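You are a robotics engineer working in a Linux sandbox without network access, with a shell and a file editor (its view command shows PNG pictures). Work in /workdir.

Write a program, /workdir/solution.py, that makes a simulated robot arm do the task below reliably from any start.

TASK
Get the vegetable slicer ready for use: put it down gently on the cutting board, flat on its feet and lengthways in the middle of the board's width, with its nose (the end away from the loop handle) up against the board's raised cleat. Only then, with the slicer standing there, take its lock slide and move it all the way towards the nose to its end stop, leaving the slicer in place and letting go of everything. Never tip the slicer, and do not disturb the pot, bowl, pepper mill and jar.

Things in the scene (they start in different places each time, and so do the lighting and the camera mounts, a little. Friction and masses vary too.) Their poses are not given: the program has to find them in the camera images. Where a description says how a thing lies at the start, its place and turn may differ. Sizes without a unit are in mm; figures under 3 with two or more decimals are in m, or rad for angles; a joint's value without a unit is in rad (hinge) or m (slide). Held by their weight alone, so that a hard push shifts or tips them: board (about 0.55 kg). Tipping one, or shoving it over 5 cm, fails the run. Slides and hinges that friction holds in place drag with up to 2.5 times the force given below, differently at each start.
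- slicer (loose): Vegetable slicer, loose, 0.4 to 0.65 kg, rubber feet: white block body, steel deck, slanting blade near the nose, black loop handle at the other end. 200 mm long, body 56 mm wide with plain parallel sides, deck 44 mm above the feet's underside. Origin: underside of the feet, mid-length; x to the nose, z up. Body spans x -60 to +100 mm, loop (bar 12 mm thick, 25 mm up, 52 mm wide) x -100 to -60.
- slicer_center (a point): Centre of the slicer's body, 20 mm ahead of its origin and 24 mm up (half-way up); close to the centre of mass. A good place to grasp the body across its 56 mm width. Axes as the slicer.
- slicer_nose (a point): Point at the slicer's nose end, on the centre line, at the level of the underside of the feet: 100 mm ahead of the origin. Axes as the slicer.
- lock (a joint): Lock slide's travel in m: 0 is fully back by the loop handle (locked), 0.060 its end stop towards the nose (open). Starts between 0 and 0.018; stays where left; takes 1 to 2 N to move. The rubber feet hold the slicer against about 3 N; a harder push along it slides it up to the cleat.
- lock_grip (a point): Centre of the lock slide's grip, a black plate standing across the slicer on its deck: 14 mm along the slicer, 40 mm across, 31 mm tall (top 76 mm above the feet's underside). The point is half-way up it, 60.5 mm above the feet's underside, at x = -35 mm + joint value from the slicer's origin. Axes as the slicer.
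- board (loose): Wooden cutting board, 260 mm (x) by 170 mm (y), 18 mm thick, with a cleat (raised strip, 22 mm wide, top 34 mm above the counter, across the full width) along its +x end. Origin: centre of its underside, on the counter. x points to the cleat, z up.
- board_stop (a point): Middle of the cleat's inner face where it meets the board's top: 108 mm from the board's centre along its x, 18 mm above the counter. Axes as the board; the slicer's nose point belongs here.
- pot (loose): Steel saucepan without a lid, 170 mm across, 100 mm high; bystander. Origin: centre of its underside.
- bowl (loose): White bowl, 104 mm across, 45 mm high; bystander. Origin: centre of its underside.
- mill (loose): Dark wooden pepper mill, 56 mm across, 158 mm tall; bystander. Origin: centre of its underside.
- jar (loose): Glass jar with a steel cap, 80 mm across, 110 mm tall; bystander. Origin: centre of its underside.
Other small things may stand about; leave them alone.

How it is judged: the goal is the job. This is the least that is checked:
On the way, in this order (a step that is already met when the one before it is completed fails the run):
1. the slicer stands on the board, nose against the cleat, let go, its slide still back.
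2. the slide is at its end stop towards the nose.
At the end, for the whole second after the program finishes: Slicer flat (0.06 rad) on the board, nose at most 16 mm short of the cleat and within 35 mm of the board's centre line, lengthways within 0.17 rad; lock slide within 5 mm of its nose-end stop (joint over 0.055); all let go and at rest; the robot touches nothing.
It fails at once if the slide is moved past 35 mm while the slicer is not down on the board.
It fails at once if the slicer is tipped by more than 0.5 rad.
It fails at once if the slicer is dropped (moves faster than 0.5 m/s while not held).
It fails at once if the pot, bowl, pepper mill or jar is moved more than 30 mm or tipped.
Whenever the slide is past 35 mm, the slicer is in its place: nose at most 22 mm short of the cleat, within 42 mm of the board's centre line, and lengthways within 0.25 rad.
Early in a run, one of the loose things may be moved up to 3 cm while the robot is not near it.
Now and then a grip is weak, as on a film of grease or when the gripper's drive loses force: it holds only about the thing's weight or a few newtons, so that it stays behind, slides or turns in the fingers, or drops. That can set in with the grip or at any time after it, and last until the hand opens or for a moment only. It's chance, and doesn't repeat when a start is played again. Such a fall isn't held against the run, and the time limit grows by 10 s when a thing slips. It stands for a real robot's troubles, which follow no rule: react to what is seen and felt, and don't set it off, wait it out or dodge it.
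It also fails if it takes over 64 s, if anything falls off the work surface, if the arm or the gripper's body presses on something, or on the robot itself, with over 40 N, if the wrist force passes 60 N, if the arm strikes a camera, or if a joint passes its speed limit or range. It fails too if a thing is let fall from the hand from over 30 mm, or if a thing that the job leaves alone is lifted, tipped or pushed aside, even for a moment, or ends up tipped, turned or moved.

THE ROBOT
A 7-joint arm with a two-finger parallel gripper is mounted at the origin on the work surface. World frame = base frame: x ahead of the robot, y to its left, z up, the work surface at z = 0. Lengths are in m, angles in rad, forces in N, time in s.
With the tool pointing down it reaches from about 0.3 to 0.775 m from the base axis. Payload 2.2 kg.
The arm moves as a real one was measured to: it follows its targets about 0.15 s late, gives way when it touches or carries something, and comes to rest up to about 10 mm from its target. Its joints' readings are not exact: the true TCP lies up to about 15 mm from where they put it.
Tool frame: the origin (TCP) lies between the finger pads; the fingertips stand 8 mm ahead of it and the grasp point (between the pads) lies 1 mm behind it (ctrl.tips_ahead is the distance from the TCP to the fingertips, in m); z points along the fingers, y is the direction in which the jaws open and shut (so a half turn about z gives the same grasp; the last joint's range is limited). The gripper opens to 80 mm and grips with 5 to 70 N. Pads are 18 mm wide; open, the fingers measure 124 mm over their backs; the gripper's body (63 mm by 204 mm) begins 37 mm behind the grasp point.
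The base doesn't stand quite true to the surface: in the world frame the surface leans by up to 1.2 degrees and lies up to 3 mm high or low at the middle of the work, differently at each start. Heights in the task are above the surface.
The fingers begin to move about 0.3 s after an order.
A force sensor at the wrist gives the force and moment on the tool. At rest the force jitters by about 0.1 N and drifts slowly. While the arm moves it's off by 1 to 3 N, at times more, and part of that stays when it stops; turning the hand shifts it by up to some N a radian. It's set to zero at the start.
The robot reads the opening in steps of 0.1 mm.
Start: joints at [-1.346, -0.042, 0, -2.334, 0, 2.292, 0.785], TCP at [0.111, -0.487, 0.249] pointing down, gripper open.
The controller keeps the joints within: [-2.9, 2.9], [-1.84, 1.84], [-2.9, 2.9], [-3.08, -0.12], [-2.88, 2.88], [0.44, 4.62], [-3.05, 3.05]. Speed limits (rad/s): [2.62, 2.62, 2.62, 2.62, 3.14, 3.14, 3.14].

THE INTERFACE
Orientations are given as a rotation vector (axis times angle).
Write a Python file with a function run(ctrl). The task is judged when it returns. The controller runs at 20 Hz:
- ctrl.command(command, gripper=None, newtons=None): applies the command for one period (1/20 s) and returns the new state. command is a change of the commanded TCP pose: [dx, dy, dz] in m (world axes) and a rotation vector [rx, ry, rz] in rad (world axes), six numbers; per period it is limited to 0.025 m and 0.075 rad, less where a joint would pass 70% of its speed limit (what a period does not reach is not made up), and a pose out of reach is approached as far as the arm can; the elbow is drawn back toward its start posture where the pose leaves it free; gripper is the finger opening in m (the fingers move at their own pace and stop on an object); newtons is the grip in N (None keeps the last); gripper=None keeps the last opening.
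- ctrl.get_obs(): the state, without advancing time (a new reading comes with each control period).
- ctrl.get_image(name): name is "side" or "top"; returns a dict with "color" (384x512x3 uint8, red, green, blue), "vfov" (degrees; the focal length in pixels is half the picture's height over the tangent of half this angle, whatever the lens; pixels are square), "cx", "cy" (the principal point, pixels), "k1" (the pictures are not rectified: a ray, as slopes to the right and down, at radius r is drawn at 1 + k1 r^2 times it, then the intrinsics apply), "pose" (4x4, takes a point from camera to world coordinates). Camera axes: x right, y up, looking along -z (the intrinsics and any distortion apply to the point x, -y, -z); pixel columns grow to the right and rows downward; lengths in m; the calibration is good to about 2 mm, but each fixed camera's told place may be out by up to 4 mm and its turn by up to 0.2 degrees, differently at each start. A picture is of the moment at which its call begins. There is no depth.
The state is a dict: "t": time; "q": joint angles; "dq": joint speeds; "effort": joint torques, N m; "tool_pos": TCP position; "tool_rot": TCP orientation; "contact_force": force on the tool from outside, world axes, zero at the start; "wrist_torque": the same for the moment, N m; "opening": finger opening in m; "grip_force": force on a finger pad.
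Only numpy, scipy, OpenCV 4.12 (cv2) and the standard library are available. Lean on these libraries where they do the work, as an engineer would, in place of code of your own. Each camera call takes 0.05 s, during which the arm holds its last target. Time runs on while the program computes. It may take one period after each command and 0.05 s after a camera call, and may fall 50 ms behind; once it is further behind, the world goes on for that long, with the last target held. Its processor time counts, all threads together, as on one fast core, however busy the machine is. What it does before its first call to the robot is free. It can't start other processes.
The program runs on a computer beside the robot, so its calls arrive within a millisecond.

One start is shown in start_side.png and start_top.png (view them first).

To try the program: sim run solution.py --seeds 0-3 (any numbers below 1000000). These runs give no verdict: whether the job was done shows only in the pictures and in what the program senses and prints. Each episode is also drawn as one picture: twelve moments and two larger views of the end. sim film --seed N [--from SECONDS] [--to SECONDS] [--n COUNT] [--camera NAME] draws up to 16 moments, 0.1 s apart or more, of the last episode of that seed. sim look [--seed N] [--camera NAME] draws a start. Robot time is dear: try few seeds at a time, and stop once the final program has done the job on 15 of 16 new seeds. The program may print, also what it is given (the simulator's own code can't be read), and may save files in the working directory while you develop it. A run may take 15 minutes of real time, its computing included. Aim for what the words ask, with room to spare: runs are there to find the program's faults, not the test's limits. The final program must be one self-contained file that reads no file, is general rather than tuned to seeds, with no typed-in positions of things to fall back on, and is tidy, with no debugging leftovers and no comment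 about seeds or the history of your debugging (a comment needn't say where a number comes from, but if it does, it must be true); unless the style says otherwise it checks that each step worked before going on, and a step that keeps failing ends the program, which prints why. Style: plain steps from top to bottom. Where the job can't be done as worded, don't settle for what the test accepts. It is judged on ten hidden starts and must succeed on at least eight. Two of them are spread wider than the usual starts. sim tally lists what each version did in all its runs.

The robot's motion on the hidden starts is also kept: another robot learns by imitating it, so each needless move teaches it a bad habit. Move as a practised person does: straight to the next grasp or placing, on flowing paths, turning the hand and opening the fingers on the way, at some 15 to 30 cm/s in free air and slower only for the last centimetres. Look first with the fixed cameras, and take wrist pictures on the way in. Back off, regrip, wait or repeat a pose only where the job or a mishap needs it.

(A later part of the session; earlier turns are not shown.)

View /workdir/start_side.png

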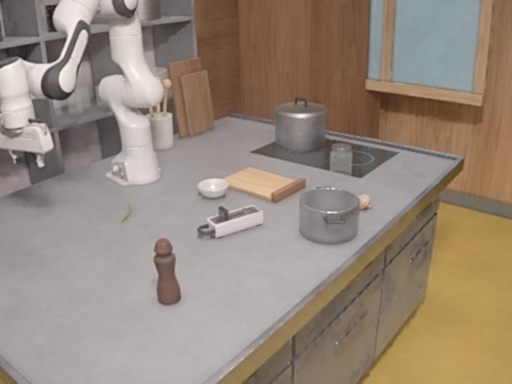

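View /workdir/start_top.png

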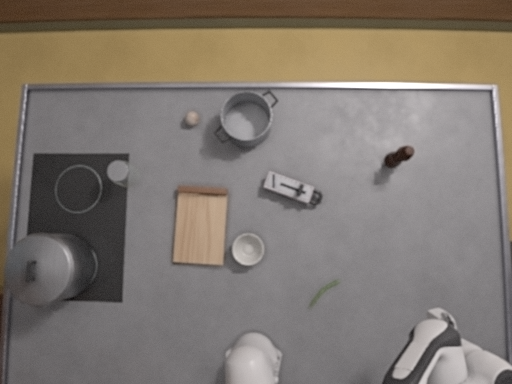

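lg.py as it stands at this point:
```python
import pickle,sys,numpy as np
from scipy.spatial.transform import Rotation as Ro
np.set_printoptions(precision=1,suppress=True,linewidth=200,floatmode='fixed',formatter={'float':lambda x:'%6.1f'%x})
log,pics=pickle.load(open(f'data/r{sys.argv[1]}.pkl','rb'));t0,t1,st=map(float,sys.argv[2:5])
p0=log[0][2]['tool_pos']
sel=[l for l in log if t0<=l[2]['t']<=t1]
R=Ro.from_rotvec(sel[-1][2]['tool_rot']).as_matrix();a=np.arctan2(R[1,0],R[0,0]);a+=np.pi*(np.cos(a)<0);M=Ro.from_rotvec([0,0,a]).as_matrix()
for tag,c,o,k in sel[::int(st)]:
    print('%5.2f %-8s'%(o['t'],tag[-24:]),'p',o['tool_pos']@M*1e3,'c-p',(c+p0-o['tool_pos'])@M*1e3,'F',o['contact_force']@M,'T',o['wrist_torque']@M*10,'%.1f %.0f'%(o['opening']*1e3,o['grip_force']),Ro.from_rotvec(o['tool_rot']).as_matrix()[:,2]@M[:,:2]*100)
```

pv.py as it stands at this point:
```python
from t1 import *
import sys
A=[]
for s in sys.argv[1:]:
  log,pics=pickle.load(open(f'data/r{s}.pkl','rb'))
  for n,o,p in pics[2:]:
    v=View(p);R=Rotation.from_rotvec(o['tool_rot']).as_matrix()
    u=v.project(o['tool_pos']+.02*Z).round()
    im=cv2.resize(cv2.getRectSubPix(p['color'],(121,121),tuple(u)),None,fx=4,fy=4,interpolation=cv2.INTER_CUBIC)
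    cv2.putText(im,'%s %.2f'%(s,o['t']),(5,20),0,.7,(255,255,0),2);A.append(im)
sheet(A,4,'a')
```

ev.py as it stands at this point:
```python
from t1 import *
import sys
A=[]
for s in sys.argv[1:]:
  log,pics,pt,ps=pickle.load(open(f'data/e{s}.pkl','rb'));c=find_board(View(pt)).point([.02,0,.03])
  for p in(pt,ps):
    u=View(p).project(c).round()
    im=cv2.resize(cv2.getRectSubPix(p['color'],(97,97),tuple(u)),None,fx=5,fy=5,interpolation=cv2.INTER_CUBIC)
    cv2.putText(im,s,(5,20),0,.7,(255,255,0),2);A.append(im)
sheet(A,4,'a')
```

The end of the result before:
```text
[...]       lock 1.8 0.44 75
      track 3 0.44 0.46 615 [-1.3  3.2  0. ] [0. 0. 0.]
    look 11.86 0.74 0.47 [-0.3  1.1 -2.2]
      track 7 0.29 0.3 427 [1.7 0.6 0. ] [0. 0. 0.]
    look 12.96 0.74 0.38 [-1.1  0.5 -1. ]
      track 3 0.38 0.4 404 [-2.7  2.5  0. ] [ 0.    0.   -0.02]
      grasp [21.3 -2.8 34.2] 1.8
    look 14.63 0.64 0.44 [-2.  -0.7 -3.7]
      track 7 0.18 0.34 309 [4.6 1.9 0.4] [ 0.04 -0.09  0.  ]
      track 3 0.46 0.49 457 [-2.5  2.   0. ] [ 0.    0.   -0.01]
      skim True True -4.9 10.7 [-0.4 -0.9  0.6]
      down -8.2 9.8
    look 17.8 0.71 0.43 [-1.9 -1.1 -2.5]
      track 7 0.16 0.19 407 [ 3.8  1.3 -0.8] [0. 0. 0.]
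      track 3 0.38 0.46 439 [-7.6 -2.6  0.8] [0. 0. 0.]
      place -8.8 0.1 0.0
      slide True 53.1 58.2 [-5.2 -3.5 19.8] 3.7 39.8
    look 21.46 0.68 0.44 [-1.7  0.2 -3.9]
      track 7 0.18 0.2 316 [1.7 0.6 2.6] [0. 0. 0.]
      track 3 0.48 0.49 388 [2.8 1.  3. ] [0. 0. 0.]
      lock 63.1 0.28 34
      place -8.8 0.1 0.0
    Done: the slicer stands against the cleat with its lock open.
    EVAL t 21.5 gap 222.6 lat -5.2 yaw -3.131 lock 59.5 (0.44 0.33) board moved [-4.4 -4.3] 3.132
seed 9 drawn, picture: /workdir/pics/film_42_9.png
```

```bash
cd /workdir; python3 lg.py 7 20.4 26.2 2 | cut -c1-5,15-200; python3 lg.py 7 5.9 8.4 2| cut -c1-5,15-200; python3 lg.py 9 14.6 17 2| cut -c1-5,15-200; python3 pv.py 7; cp pics/a.png pics/b.png; python3 ev.py 7 9
```

View /workdir/pics/b.png

View /workdir/pics/a.png

```text
20.50sh_slide/fingers p [ 547.6  153.5   84.7] c-p [  -2.3   -5.7    2.6] F [  -1.2    0.1   -0.1] T [   0.2    0.1    0.1] 70.0 0 [  -2.3    0.4]
20.60/push_slide/hold p [ 547.1  153.3   85.2] c-p [  -3.5   -5.3    3.3] F [  -0.4    0.2    0.3] T [   0.5   -0.4    0.1] 70.0 0 [  -2.3    0.3]
20.70/push_slide/hold p [ 546.4  153.1   84.8] c-p [  -4.7   -4.6    4.7] F [  -0.6    0.1   -0.1] T [   0.5   -0.4    0.1] 70.0 0 [  -2.4    0.2]
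20.80/push_slide/hold p [ 545.1  152.7   84.9] c-p [  -5.0   -3.7    5.8] F [   0.3    0.2    0.3] T [   0.3   -0.2    0.2] 67.9 0 [  -2.4   -0.1]
20.90it_for_grip/hold p [ 543.6  152.9   85.9] c-p [  -3.5   -3.9    4.9] F [  -0.4    0.8    0.1] T [   0.4   -0.2    0.2] 59.1 0 [  -2.0   -0.2]
21.00it_for_grip/hold p [ 542.2  153.4   87.1] c-p [  -2.0   -4.5    3.6] F [  -0.3    0.7   -0.1] T [   0.5    0.0    0.2] 49.3 0 [  -1.7   -0.2]
21.10it_for_grip/hold p [ 541.7  153.9   88.1] c-p [  -1.5   -5.0    2.6] F [   1.3    0.1   -3.5] T [  -2.4   -4.4    0.3] 39.8 40 [  -1.5   -0.2]
21.20k/push_slide p [ 541.4  154.0   87.9] c-p [  -1.2   -5.1   -3.2] F [  -0.4    1.2    0.9] T [   2.4   -0.3   -0.2] 39.7 40 [  -1.4   -0.2]
21.30k/push_slide p [ 541.3  154.1   87.7] c-p [  -1.1   -5.2   -8.7] F [  -1.3    0.9    6.5] T [   0.3    2.9   -0.1] 39.7 40 [  -1.3   -0.2]
21.40k/push_slide p [ 541.2  154.2   87.5] c-p [   1.6   -5.2  -12.4] F [  -2.8    0.5   12.5] T [  -1.2    6.4    0.1] 39.7 40 [  -1.1   -0.2]
21.50k/push_slide p [ 541.5  154.2   87.6] c-p [   6.9   -5.2  -14.5] F [  -2.8    0.1   11.6] T [  -2.1    6.3   -0.1] 39.7 40 [  -1.0   -0.1]
21.60k/push_slide p [ 541.6  154.2   87.6] c-p [  12.2   -5.2  -16.6] F [  -3.0   -0.4   10.6] T [  -3.1    6.6    0.0] 39.7 40 [  -0.9   -0.1]
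21.70k/push_slide p [ 543.2  154.2   87.7] c-p [  16.1   -5.1  -19.2] F [  -3.3   -1.3   12.0] T [  -3.6    7.6    0.1] 39.7 40 [  -0.7   -0.1]
21.80k/push_slide p [ 548.1  154.2   87.7] c-p [  16.8   -5.0  -21.4] F [  -3.2   -1.1   13.9] T [  -3.8    8.3    0.6] 39.7 40 [  -0.2   -0.0]
21.90k/push_slide p [ 554.7  154.1   87.8] c-p [  15.7   -4.9  -22.9] F [  -2.8   -1.2   17.1] T [  -4.6    9.1    1.3] 39.7 40 [   0.5    0.1]
22.00k/push_slide p [ 558.5  153.8   81.5] c-p [  17.4   -4.6  -18.3] F [  -2.0    0.8    4.5] T [   1.3    2.7    0.1] 41.4 2 [   0.2   -0.1]
22.10/release/fingers p [ 563.1  154.8   81.5] c-p [  -5.2   -6.7    2.0] F [  -0.7   -0.8    5.5] T [  -0.2    2.4    0.6] 41.6 2 [   0.5   -0.0]
22.20raw/release/hold p [ 563.2  154.8   81.6] c-p [  -5.2   -6.6    1.9] F [   0.5    0.4    2.2] T [   1.2   -1.8   -0.1] 41.6 1 [   0.5   -0.0]
22.30raw/release/hold p [ 563.2  154.8   81.6] c-p [  -5.2   -6.6    1.9] F [   0.2    0.3    2.1] T [   1.4   -1.8   -0.1] 41.6 1 [   0.5   -0.0]
22.40raw/release/hold p [ 563.2  154.6   81.6] c-p [  -5.2   -6.4    2.0] F [  -0.3   -2.6    3.9] T [  -4.9   -0.0   -0.0] 43.8 2 [   0.5   -0.0]
22.50raw/release/hold p [ 563.0  153.4   81.6] c-p [  -5.0   -5.2    2.0] F [  -0.5   -2.8    3.0] T [  -4.5   -0.4   -0.0] 52.4 1 [   0.5   -0.1]
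22.60thdraw/go/follow p [ 562.9  153.3   81.7] c-p [  -6.3   -5.0    7.0] F [  -0.4    0.8    1.7] T [   2.8   -0.7    0.3] 50.0 1 [   0.5   -0.1]
22.70thdraw/go/follow p [ 562.5  154.9   82.1] c-p [  -6.5   -6.5   18.8] F [   0.0    2.7   -1.9] T [   6.1    0.1    0.1] 40.9 2 [   0.5    0.0]
22.80thdraw/go/follow p [ 562.5  155.3   84.7] c-p [  -6.5   -6.9   35.1] F [  -0.2    0.1   -6.6] T [  -0.2    1.6    0.1] 39.6 40 [   0.8    0.1]
22.90thdraw/go/follow p [ 563.4  155.7   93.9] c-p [  -7.4   -7.3   43.4] F [  -0.2    1.2   -7.7] T [   0.1    1.3    0.0] 39.6 40 [   1.0    0.3]
23.00thdraw/go/follow p [ 564.9  156.4  112.7] c-p [  -9.7   -8.3   38.5] F [  -1.0    0.4   -6.9] T [   0.5    0.8    0.1] 39.6 40 [   1.4    0.5]
23.10thdraw/go/follow p [ 565.0  156.7  134.3] c-p [ -11.9   -9.4   26.9] F [  -0.3    1.3   -4.9] T [   0.7    0.3    0.2] 39.6 40 [   1.5    0.6]
23.20thdraw/go/follow p [ 562.6  156.3  150.6] c-p [ -11.3   -9.8   16.7] F [   1.0    1.5   -3.4] T [   0.7    0.5    0.1] 39.6 40 [   1.1    0.6]
23.45_slide/go/follow p [ 554.8  154.1  160.2] c-p [  -5.0   -8.2    6.0] F [   0.1    0.5   -6.3] T [   0.6    0.2    0.1] 39.6 40 [  -0.4    0.1]
23.55_slide/go/follow p [ 552.9  153.5  158.5] c-p [  -6.0   -7.6    0.0] F [  -0.2    0.7   -4.7] T [   0.6   -0.2    0.1] 39.6 40 [  -0.8   -0.0]
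23.65_slide/go/follow p [ 549.0  152.4  154.9] c-p [  -5.2   -6.3   -5.9] F [  -0.7   -0.5   -4.4] T [   0.8   -0.6    0.0] 39.6 40 [  -1.7   -0.3]
23.75_slide/go/follow p [ 542.9  150.6  148.9] c-p [  -1.6   -3.9  -10.6] F [  -0.2    0.5   -4.7] T [   0.4    0.6    0.1] 39.6 40 [  -2.9   -0.7]
23.85_slide/go/follow p [ 538.2  149.4  140.0] c-p [   2.3   -1.6  -13.2] F [  -1.0    0.2   -5.2] T [   0.2    0.3    0.0] 39.6 40 [  -3.1   -0.8]
23.95_slide/go/follow p [ 535.5  149.7  128.6] c-p [   5.8   -0.5  -13.5] F [  -0.8   -0.0   -6.0] T [   0.5    0.6    0.1] 39.6 40 [  -2.6   -0.8]
24.05_slide/go/follow p [ 534.7  150.7  116.3] c-p [   8.3   -0.3  -12.7] F [  -0.2    0.4   -6.1] T [   0.6    0.7   -0.0] 39.6 40 [  -1.7   -0.6]
24.15_slide/go/follow p [ 535.6  151.9  104.4] c-p [   9.0   -0.6   -9.4] F [  -0.6   -0.2   -5.2] T [   0.8    0.4    0.0] 39.6 40 [  -0.8   -0.4]
24.25_slide/go/follow p [ 536.6  152.5   93.6] c-p [   9.3   -0.7   -2.7] F [  -0.0   -0.1   -5.4] T [   0.5    0.6    0.0] 39.6 40 [  -0.1   -0.2]
24.35/push_slide/hold p [ 537.4  152.8   86.0] c-p [   9.0   -0.8    4.9] F [  -0.4   -0.3   -5.8] T [   0.4    1.1    0.1] 39.6 40 [   0.4   -0.1]
24.45/push_slide/hold p [ 538.8  153.3   83.7] c-p [   8.3   -1.0    8.5] F [  -1.1   -0.0   -6.2] T [   0.3    1.1    0.0] 39.6 40 [   0.7   -0.0]
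24.55/push_slide/hold p [ 541.2  154.1   85.3] c-p [   6.2   -1.6    8.3] F [  -0.8    0.1   -5.4] T [   0.4    1.1    0.1] 39.6 40 [   1.1    0.1]
24.65k/push_slide p [ 543.5  155.0   87.0] c-p [   3.8   -2.5    4.1] F [  -0.4    0.4   -5.0] T [   0.6    0.8    0.1] 39.6 40 [   1.6    0.3]
24.75k/push_slide p [ 544.0  155.2   87.4] c-p [   3.2   -2.8   -2.2] F [  -0.9    0.1   -4.9] T [   0.2    1.6    0.1] 39.6 40 [   1.7    0.3]
24.85k/push_slide p [ 543.1  155.0   85.3] c-p [   4.1   -2.5   -5.9] F [  -0.4    0.8   -4.3] T [   0.5    0.4    0.0] 39.6 40 [   1.4    0.2]
24.95k/push_slide p [ 542.2  154.8   81.5] c-p [   5.0   -2.4   -7.9] F [  -0.3   -3.5    3.5] T [ -10.3    1.2    1.2] 39.6 40 [   1.0    0.1]
25.05k/push_slide p [ 542.6  155.0   81.4] c-p [   7.4   -2.5  -11.1] F [  -2.4   -1.9    7.0] T [  -5.6    5.0    0.2] 39.6 40 [   1.1    0.1]
25.15k/push_slide p [ 542.8  155.1   81.4] c-p [  12.7   -2.5  -12.6] F [  -3.2   -2.5    8.6] T [  -7.0    6.1    0.2] 39.6 40 [   1.1    0.1]
25.25k/push_slide p [ 545.4  155.0   81.5] c-p [  15.6   -2.4  -14.0] F [  -3.3   -2.1    9.9] T [  -6.6    6.8    0.6] 39.6 40 [   1.4    0.1]
25.35k/push_slide p [ 550.8  155.0   81.6] c-p [  15.7   -2.3  -15.0] F [  -2.7   -2.2   10.5] T [  -7.6    7.4    1.2] 39.6 40 [   2.0    0.2]
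25.45k/push_slide p [ 557.5  154.9   81.8] c-p [  14.5   -2.2  -15.8] F [  -2.2   -3.6   12.2] T [  -8.4    7.8    1.9] 39.6 40 [   2.7    0.3]
25.55k/push_slide p [ 564.1  154.8   81.9] c-p [  13.3   -2.0  -16.0] F [  -2.9   -4.0   12.8] T [  -9.5    8.3    2.3] 39.6 40 [   3.5    0.4]
25.65k/push_slide p [ 570.6  154.7   82.1] c-p [  12.4   -1.9  -16.0] F [  -3.3   -4.4   14.1] T [ -10.4    8.9    2.7] 39.6 40 [   4.2    0.5]
25.75k/push_slide p [ 576.4  154.6   82.3] c-p [  12.1   -1.8  -15.7] F [  -3.0   -3.5   13.4] T [ -10.7    9.0    3.0] 39.6 40 [   4.6    0.5]
25.85k/push_slide p [ 580.4  154.8   82.4] c-p [  10.3   -2.0  -15.1] F [  -6.4   -1.7   14.4] T [  -6.9   16.8    1.2] 39.6 40 [   4.3    0.4]
25.95k/push_slide p [ 582.3  155.4   82.5] c-p [  10.6   -2.5  -14.3] F [  -7.0   -1.6   12.9] T [  -5.8   16.7    0.4] 39.6 40 [   3.8    0.2]
26.05/push_slide/halt p [ 584.0  155.8   82.6] c-p [   6.2   -1.7    5.4] F [  -6.7   -1.5   13.1] T [  -5.6   16.9    0.2] 39.6 40 [   3.6    0.2]
26.15raw/release/hold p [ 585.5  156.2   83.4] c-p [   4.8   -2.1    4.5] F [  -2.2   -0.7   -3.0] T [  -1.7    6.5    0.3] 39.6 40 [   3.5    0.1]
 5.95it_for_grip/hold p [ 456.4  339.6   27.4] c-p [   3.7    2.6   -0.6] F [  -0.0   -0.7   -0.1] T [  -0.2   -0.4    0.1] 68.9 0 [   1.1   -0.7]
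 6.05it_for_grip/hold p [ 456.5  339.5   27.4] c-p [   3.5    2.8   -0.5] F [   0.1   -0.4   -0.2] T [  -0.1   -0.4    0.1] 59.0 0 [   1.2   -0.7]
 6.15cer/carry/follow p [ 457.0  338.9   27.3] c-p [   2.3    3.1    1.3] F [  -2.0   -2.9    5.6] T [  -4.6    5.5    0.7] 55.7 50 [   1.3   -0.8]
 6.25cer/carry/follow p [ 457.0  339.0   27.4] c-p [   1.0    2.8   10.0] F [  -1.0   -2.5    1.7] T [  -3.6    2.2    2.8] 55.7 50 [   1.3   -0.9]
 6.35cer/carry/follow p [ 456.9  339.5   27.7] c-p [   1.2    2.3   25.4] F [   0.1   -0.9   -5.7] T [  -0.7    0.1   -0.0] 55.7 50 [   1.1   -0.6]
 6.45cer/carry/follow p [ 458.2  341.8   32.3] c-p [  -0.3    0.0   43.6] F [  -0.9   -0.3   -2.5] T [  -1.1    0.8    0.2] 57.0 0 [   1.4    0.1]
 6.55cer/carry/follow p [ 464.8  346.2   51.2] c-p [  -8.4   -3.1   52.4] F [  -0.4   -0.8   -2.0] T [  -0.2   -0.3   -0.0] 57.6 0 [   3.3    1.5]
 6.65cer/carry/follow p [ 469.9  348.8   80.5] c-p [ -24.9    3.5   39.3] F [   2.2   -0.2    1.2] T [  -1.0   -1.2    0.2] 57.7 0 [   4.4    1.7]
 6.75cer/carry/follow p [ 465.6  353.5  110.1] c-p [ -36.1   11.2   11.4] F [   3.3   -3.6    2.4] T [  -1.5   -2.3    0.3] 57.7 0 [   4.5    1.7]
 6.85cer/carry/follow p [ 447.4  363.9  124.7] c-p [ -33.5   13.1   -3.2] F [   3.3   -1.5    2.7] T [  -1.4   -0.9    0.1] 57.7 0 [   3.8    1.4]
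 6.95cer/carry/follow p [ 423.0  378.0  123.8] c-p [ -25.0   11.0   -2.2] F [  -1.5   -1.1    0.8] T [  -0.3    0.7    0.2] 57.7 0 [   2.7    0.9]
 7.05cer/carry/follow p [ 402.3  390.1  118.4] c-p [ -20.3   10.6    3.1] F [  -2.7   -1.7    0.6] T [  -0.1    0.7    0.2] 57.7 0 [   1.7   -0.1]
 7.15cer/carry/follow p [ 387.2  400.9  115.9] c-p [ -21.4   11.1    5.6] F [   0.4   -1.8    0.5] T [  -0.5   -0.0    0.0] 55.5 0 [   1.4   -0.6]
 7.25cer/carry/follow p [ 373.3  412.2  115.3] c-p [ -23.9   11.0    6.3] F [   0.9   -1.3    0.4] T [  -0.3   -0.5    0.1] 46.9 0 [   1.4   -0.9]
 7.35/release/fingers p [ 358.6  423.4  115.3] c-p [  20.2   -7.3   -0.6] F [  -3.9    3.1   -0.5] T [   1.5    3.6   -0.3] 37.1 0 [   1.5   -1.0]
 7.45esh/release/hold p [ 359.7  423.8  115.8] c-p [  19.1   -7.7   -1.1] F [  -1.3    0.4   -0.8] T [   1.1    1.5   -0.1] 27.1 0 [   2.0   -1.3]
 7.55esh/release/hold p [ 370.6  415.5  116.3] c-p [   8.2    0.6   -1.6] F [   1.5   -2.1    0.2] T [  -1.3   -1.3   -0.1] 17.1 0 [   2.5   -1.6]
 7.65esh/release/hold p [ 374.8  412.1  116.4] c-p [   4.0    4.0   -1.7] F [   0.8   -1.0   -0.3] T [  -1.0   -0.8   -0.1] 14.2 0 [   2.6   -1.7]
 7.75esh/release/hold p [ 374.0  412.8  116.4] c-p [   4.8    3.3   -1.7] F [   0.1   -0.2   -0.4] T [  -0.3    0.1    0.0] 22.9 0 [   2.5   -1.6]
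 7.85esh/release/hold p [ 372.9  413.7  116.4] c-p [   5.9    2.3   -1.7] F [  -0.1   -0.1   -0.1] T [  -0.1    0.1   -0.0] 32.8 0 [   2.4   -1.5]
 7.95esh/release/hold p [ 372.5  414.1  116.4] c-p [   6.3    2.0   -1.7] F [  -0.1   -0.7    0.0] T [  -0.2    0.1    0.1] 42.7 0 [   2.4   -1.5]
 8.05esh/release/hold p [ 372.5  414.1  116.4] c-p [   6.3    1.9   -1.7] F [  -0.0   -0.7    0.1] T [  -0.2    0.0    0.1] 52.7 0 [   2.3   -1.4]
 8.15afresh/go/follow p [ 372.4  414.2  116.4] c-p [   6.3    1.4    3.1] F [  -0.2   -0.7   -0.2] T [  -0.3    0.0    0.1] 62.7 0 [   2.3   -1.4]
 8.25afresh/go/follow p [ 372.7  414.9  117.0] c-p [   4.9    0.5   14.6] F [   0.3   -1.1   -0.6] T [  -0.6    0.5    0.1] 72.7 0 [   2.1   -1.1]
 8.35afresh/go/follow p [ 374.8  417.6  121.0] c-p [  -2.8   -1.2   28.7] F [   1.0    0.1   -2.8] T [  -0.3   -0.1    0.1] 79.0 0 [   2.3   -0.1]
14.75t_down/go/follow p [ 574.1  127.9   88.9] c-p [   3.8    0.3    3.1] F [  -0.5    0.4   -6.3] T [   0.9   -0.3   -0.1] 56.0 49 [   0.6   -1.2]
14.85t_down/go/follow p [ 574.5  126.6   88.4] c-p [   2.6    2.2   -3.2] F [   0.1   -0.2   -4.6] T [   0.1   -0.9   -0.1] 56.0 49 [   0.5   -1.2]
14.95t_down/go/follow p [ 573.1  126.2   84.9] c-p [   3.2    3.5   -6.3] F [   0.4    0.4   -5.4] T [   0.6   -0.7   -0.0] 56.0 49 [  -0.2   -1.1]
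15.05t_down/go/follow p [ 570.3  125.7   78.1] c-p [   5.7    4.8   -2.8] F [   0.3    1.3   -6.2] T [   0.5   -0.6    0.1] 56.0 49 [  -1.3   -1.2]
15.15t_down/go/follow p [ 568.4  125.4   71.7] c-p [   8.3    6.1   -0.4] F [   0.0   -0.1   -5.8] T [   0.3   -0.6    0.0] 56.0 49 [  -2.3   -1.3]
15.25t_down/go/follow p [ 568.3  126.1   67.7] c-p [   9.3    6.6   -0.2] F [  -0.4    0.0   -6.4] T [   0.3   -0.8    0.0] 56.0 49 [  -2.7   -1.2]
15.35t_down/go/follow p [ 569.4  127.6   64.8] c-p [   9.2    5.9    0.7] F [  -0.6    0.5   -6.6] T [   0.5   -1.3   -0.1] 56.0 49 [  -2.2   -1.0]
15.45icer/set_down p [ 570.5  128.4   62.7] c-p [  10.9    5.5    2.5] F [  -1.1   -1.8   -2.9] T [  -5.6    4.3    1.3] 56.0 49 [  -1.6   -0.8]
15.55icer/set_down p [ 571.2  128.7   62.8] c-p [  12.7    5.4    4.3] F [  -2.6   -0.3   -3.1] T [  -2.0    6.7    0.1] 56.0 49 [  -1.4   -0.7]
15.65icer/set_down p [ 573.0  129.5   64.1] c-p [  13.5    4.8    5.1] F [  -1.9    0.1   -4.0] T [  -0.7    3.5    0.0] 56.0 49 [  -0.9   -0.6]
15.75icer/set_down p [ 576.3  130.5   65.9] c-p [  12.9    3.6    4.3] F [  -0.9    0.6   -5.2] T [   0.3   -0.2   -0.1] 56.0 49 [  -0.0   -0.3]
15.85icer/set_down p [ 579.7  131.2   67.1] c-p [  11.9    2.4    3.1] F [  -0.5    0.3   -5.3] T [   0.3   -0.4   -0.1] 56.0 49 [   0.6   -0.2]
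15.95icer/set_down p [ 582.4  131.5   67.3] c-p [  11.2    1.5    2.9] F [  -0.5    0.6   -5.8] T [   0.4   -0.4   -0.0] 56.0 49 [   1.0   -0.1]
16.05icer/set_down p [ 584.9  130.9   66.7] c-p [  10.7    1.5    3.5] F [  -1.0    0.4   -5.4] T [   0.3    0.4   -0.0] 56.0 49 [   1.2   -0.1]
16.15icer/set_down p [ 587.3  130.0   66.3] c-p [  10.1    1.9    3.9] F [  -1.0    0.5   -5.2] T [   0.2    1.9   -0.2] 56.0 49 [   1.4   -0.0]
16.25er/set_down/halt p [ 589.7  129.5   66.4] c-p [   6.8    2.8    5.0] F [  -0.7    0.5   -4.8] T [  -0.0    2.3   -0.2] 56.0 49 [   1.6    0.1]
16.35t_down/go/follow p [ 591.5  129.4   66.6] c-p [   4.5    2.8    1.8] F [  -0.6    0.1   -5.0] T [  -0.5    1.3   -0.0] 56.0 49 [   1.9    0.2]
16.45t_down/go/follow p [ 591.5  129.6   66.1] c-p [   3.9    2.6   -0.8] F [   0.4    0.4   -3.4] T [  -1.1   -0.1    0.4] 56.0 49 [   1.8    0.3]
16.55t_down/go/follow p [ 591.8  129.7   65.4] c-p [   2.6    2.6   -3.0] F [   0.8   -0.5   -1.6] T [  -1.6   -0.2    0.6] 56.0 49 [   1.7    0.3]
16.65own/release/hold p [ 592.3  129.7   64.4] c-p [   2.2    2.5   -2.0] F [   0.4   -0.3    1.7] T [  -2.5    2.3    0.4] 56.0 49 [   1.7    0.3]
16.75own/release/hold p [ 592.3  129.7   64.4] c-p [   2.1    2.5   -2.0] F [  -0.4   -0.3    1.6] T [  -2.8    3.2    0.3] 56.0 49 [   1.6    0.3]
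16.85own/release/hold p [ 592.3  129.7   64.4] c-p [   2.1    2.5   -2.0] F [  -0.2   -0.6    1.7] T [  -2.9    3.0    0.1] 56.0 49 [   1.6    0.3]
16.95own/release/hold p [ 591.9  130.8   63.8] c-p [   2.6    1.5   -1.5] F [  -0.7    0.8   -0.6] T [   0.5    0.1    0.0] 62.2 0 [   1.5    0.4]
```

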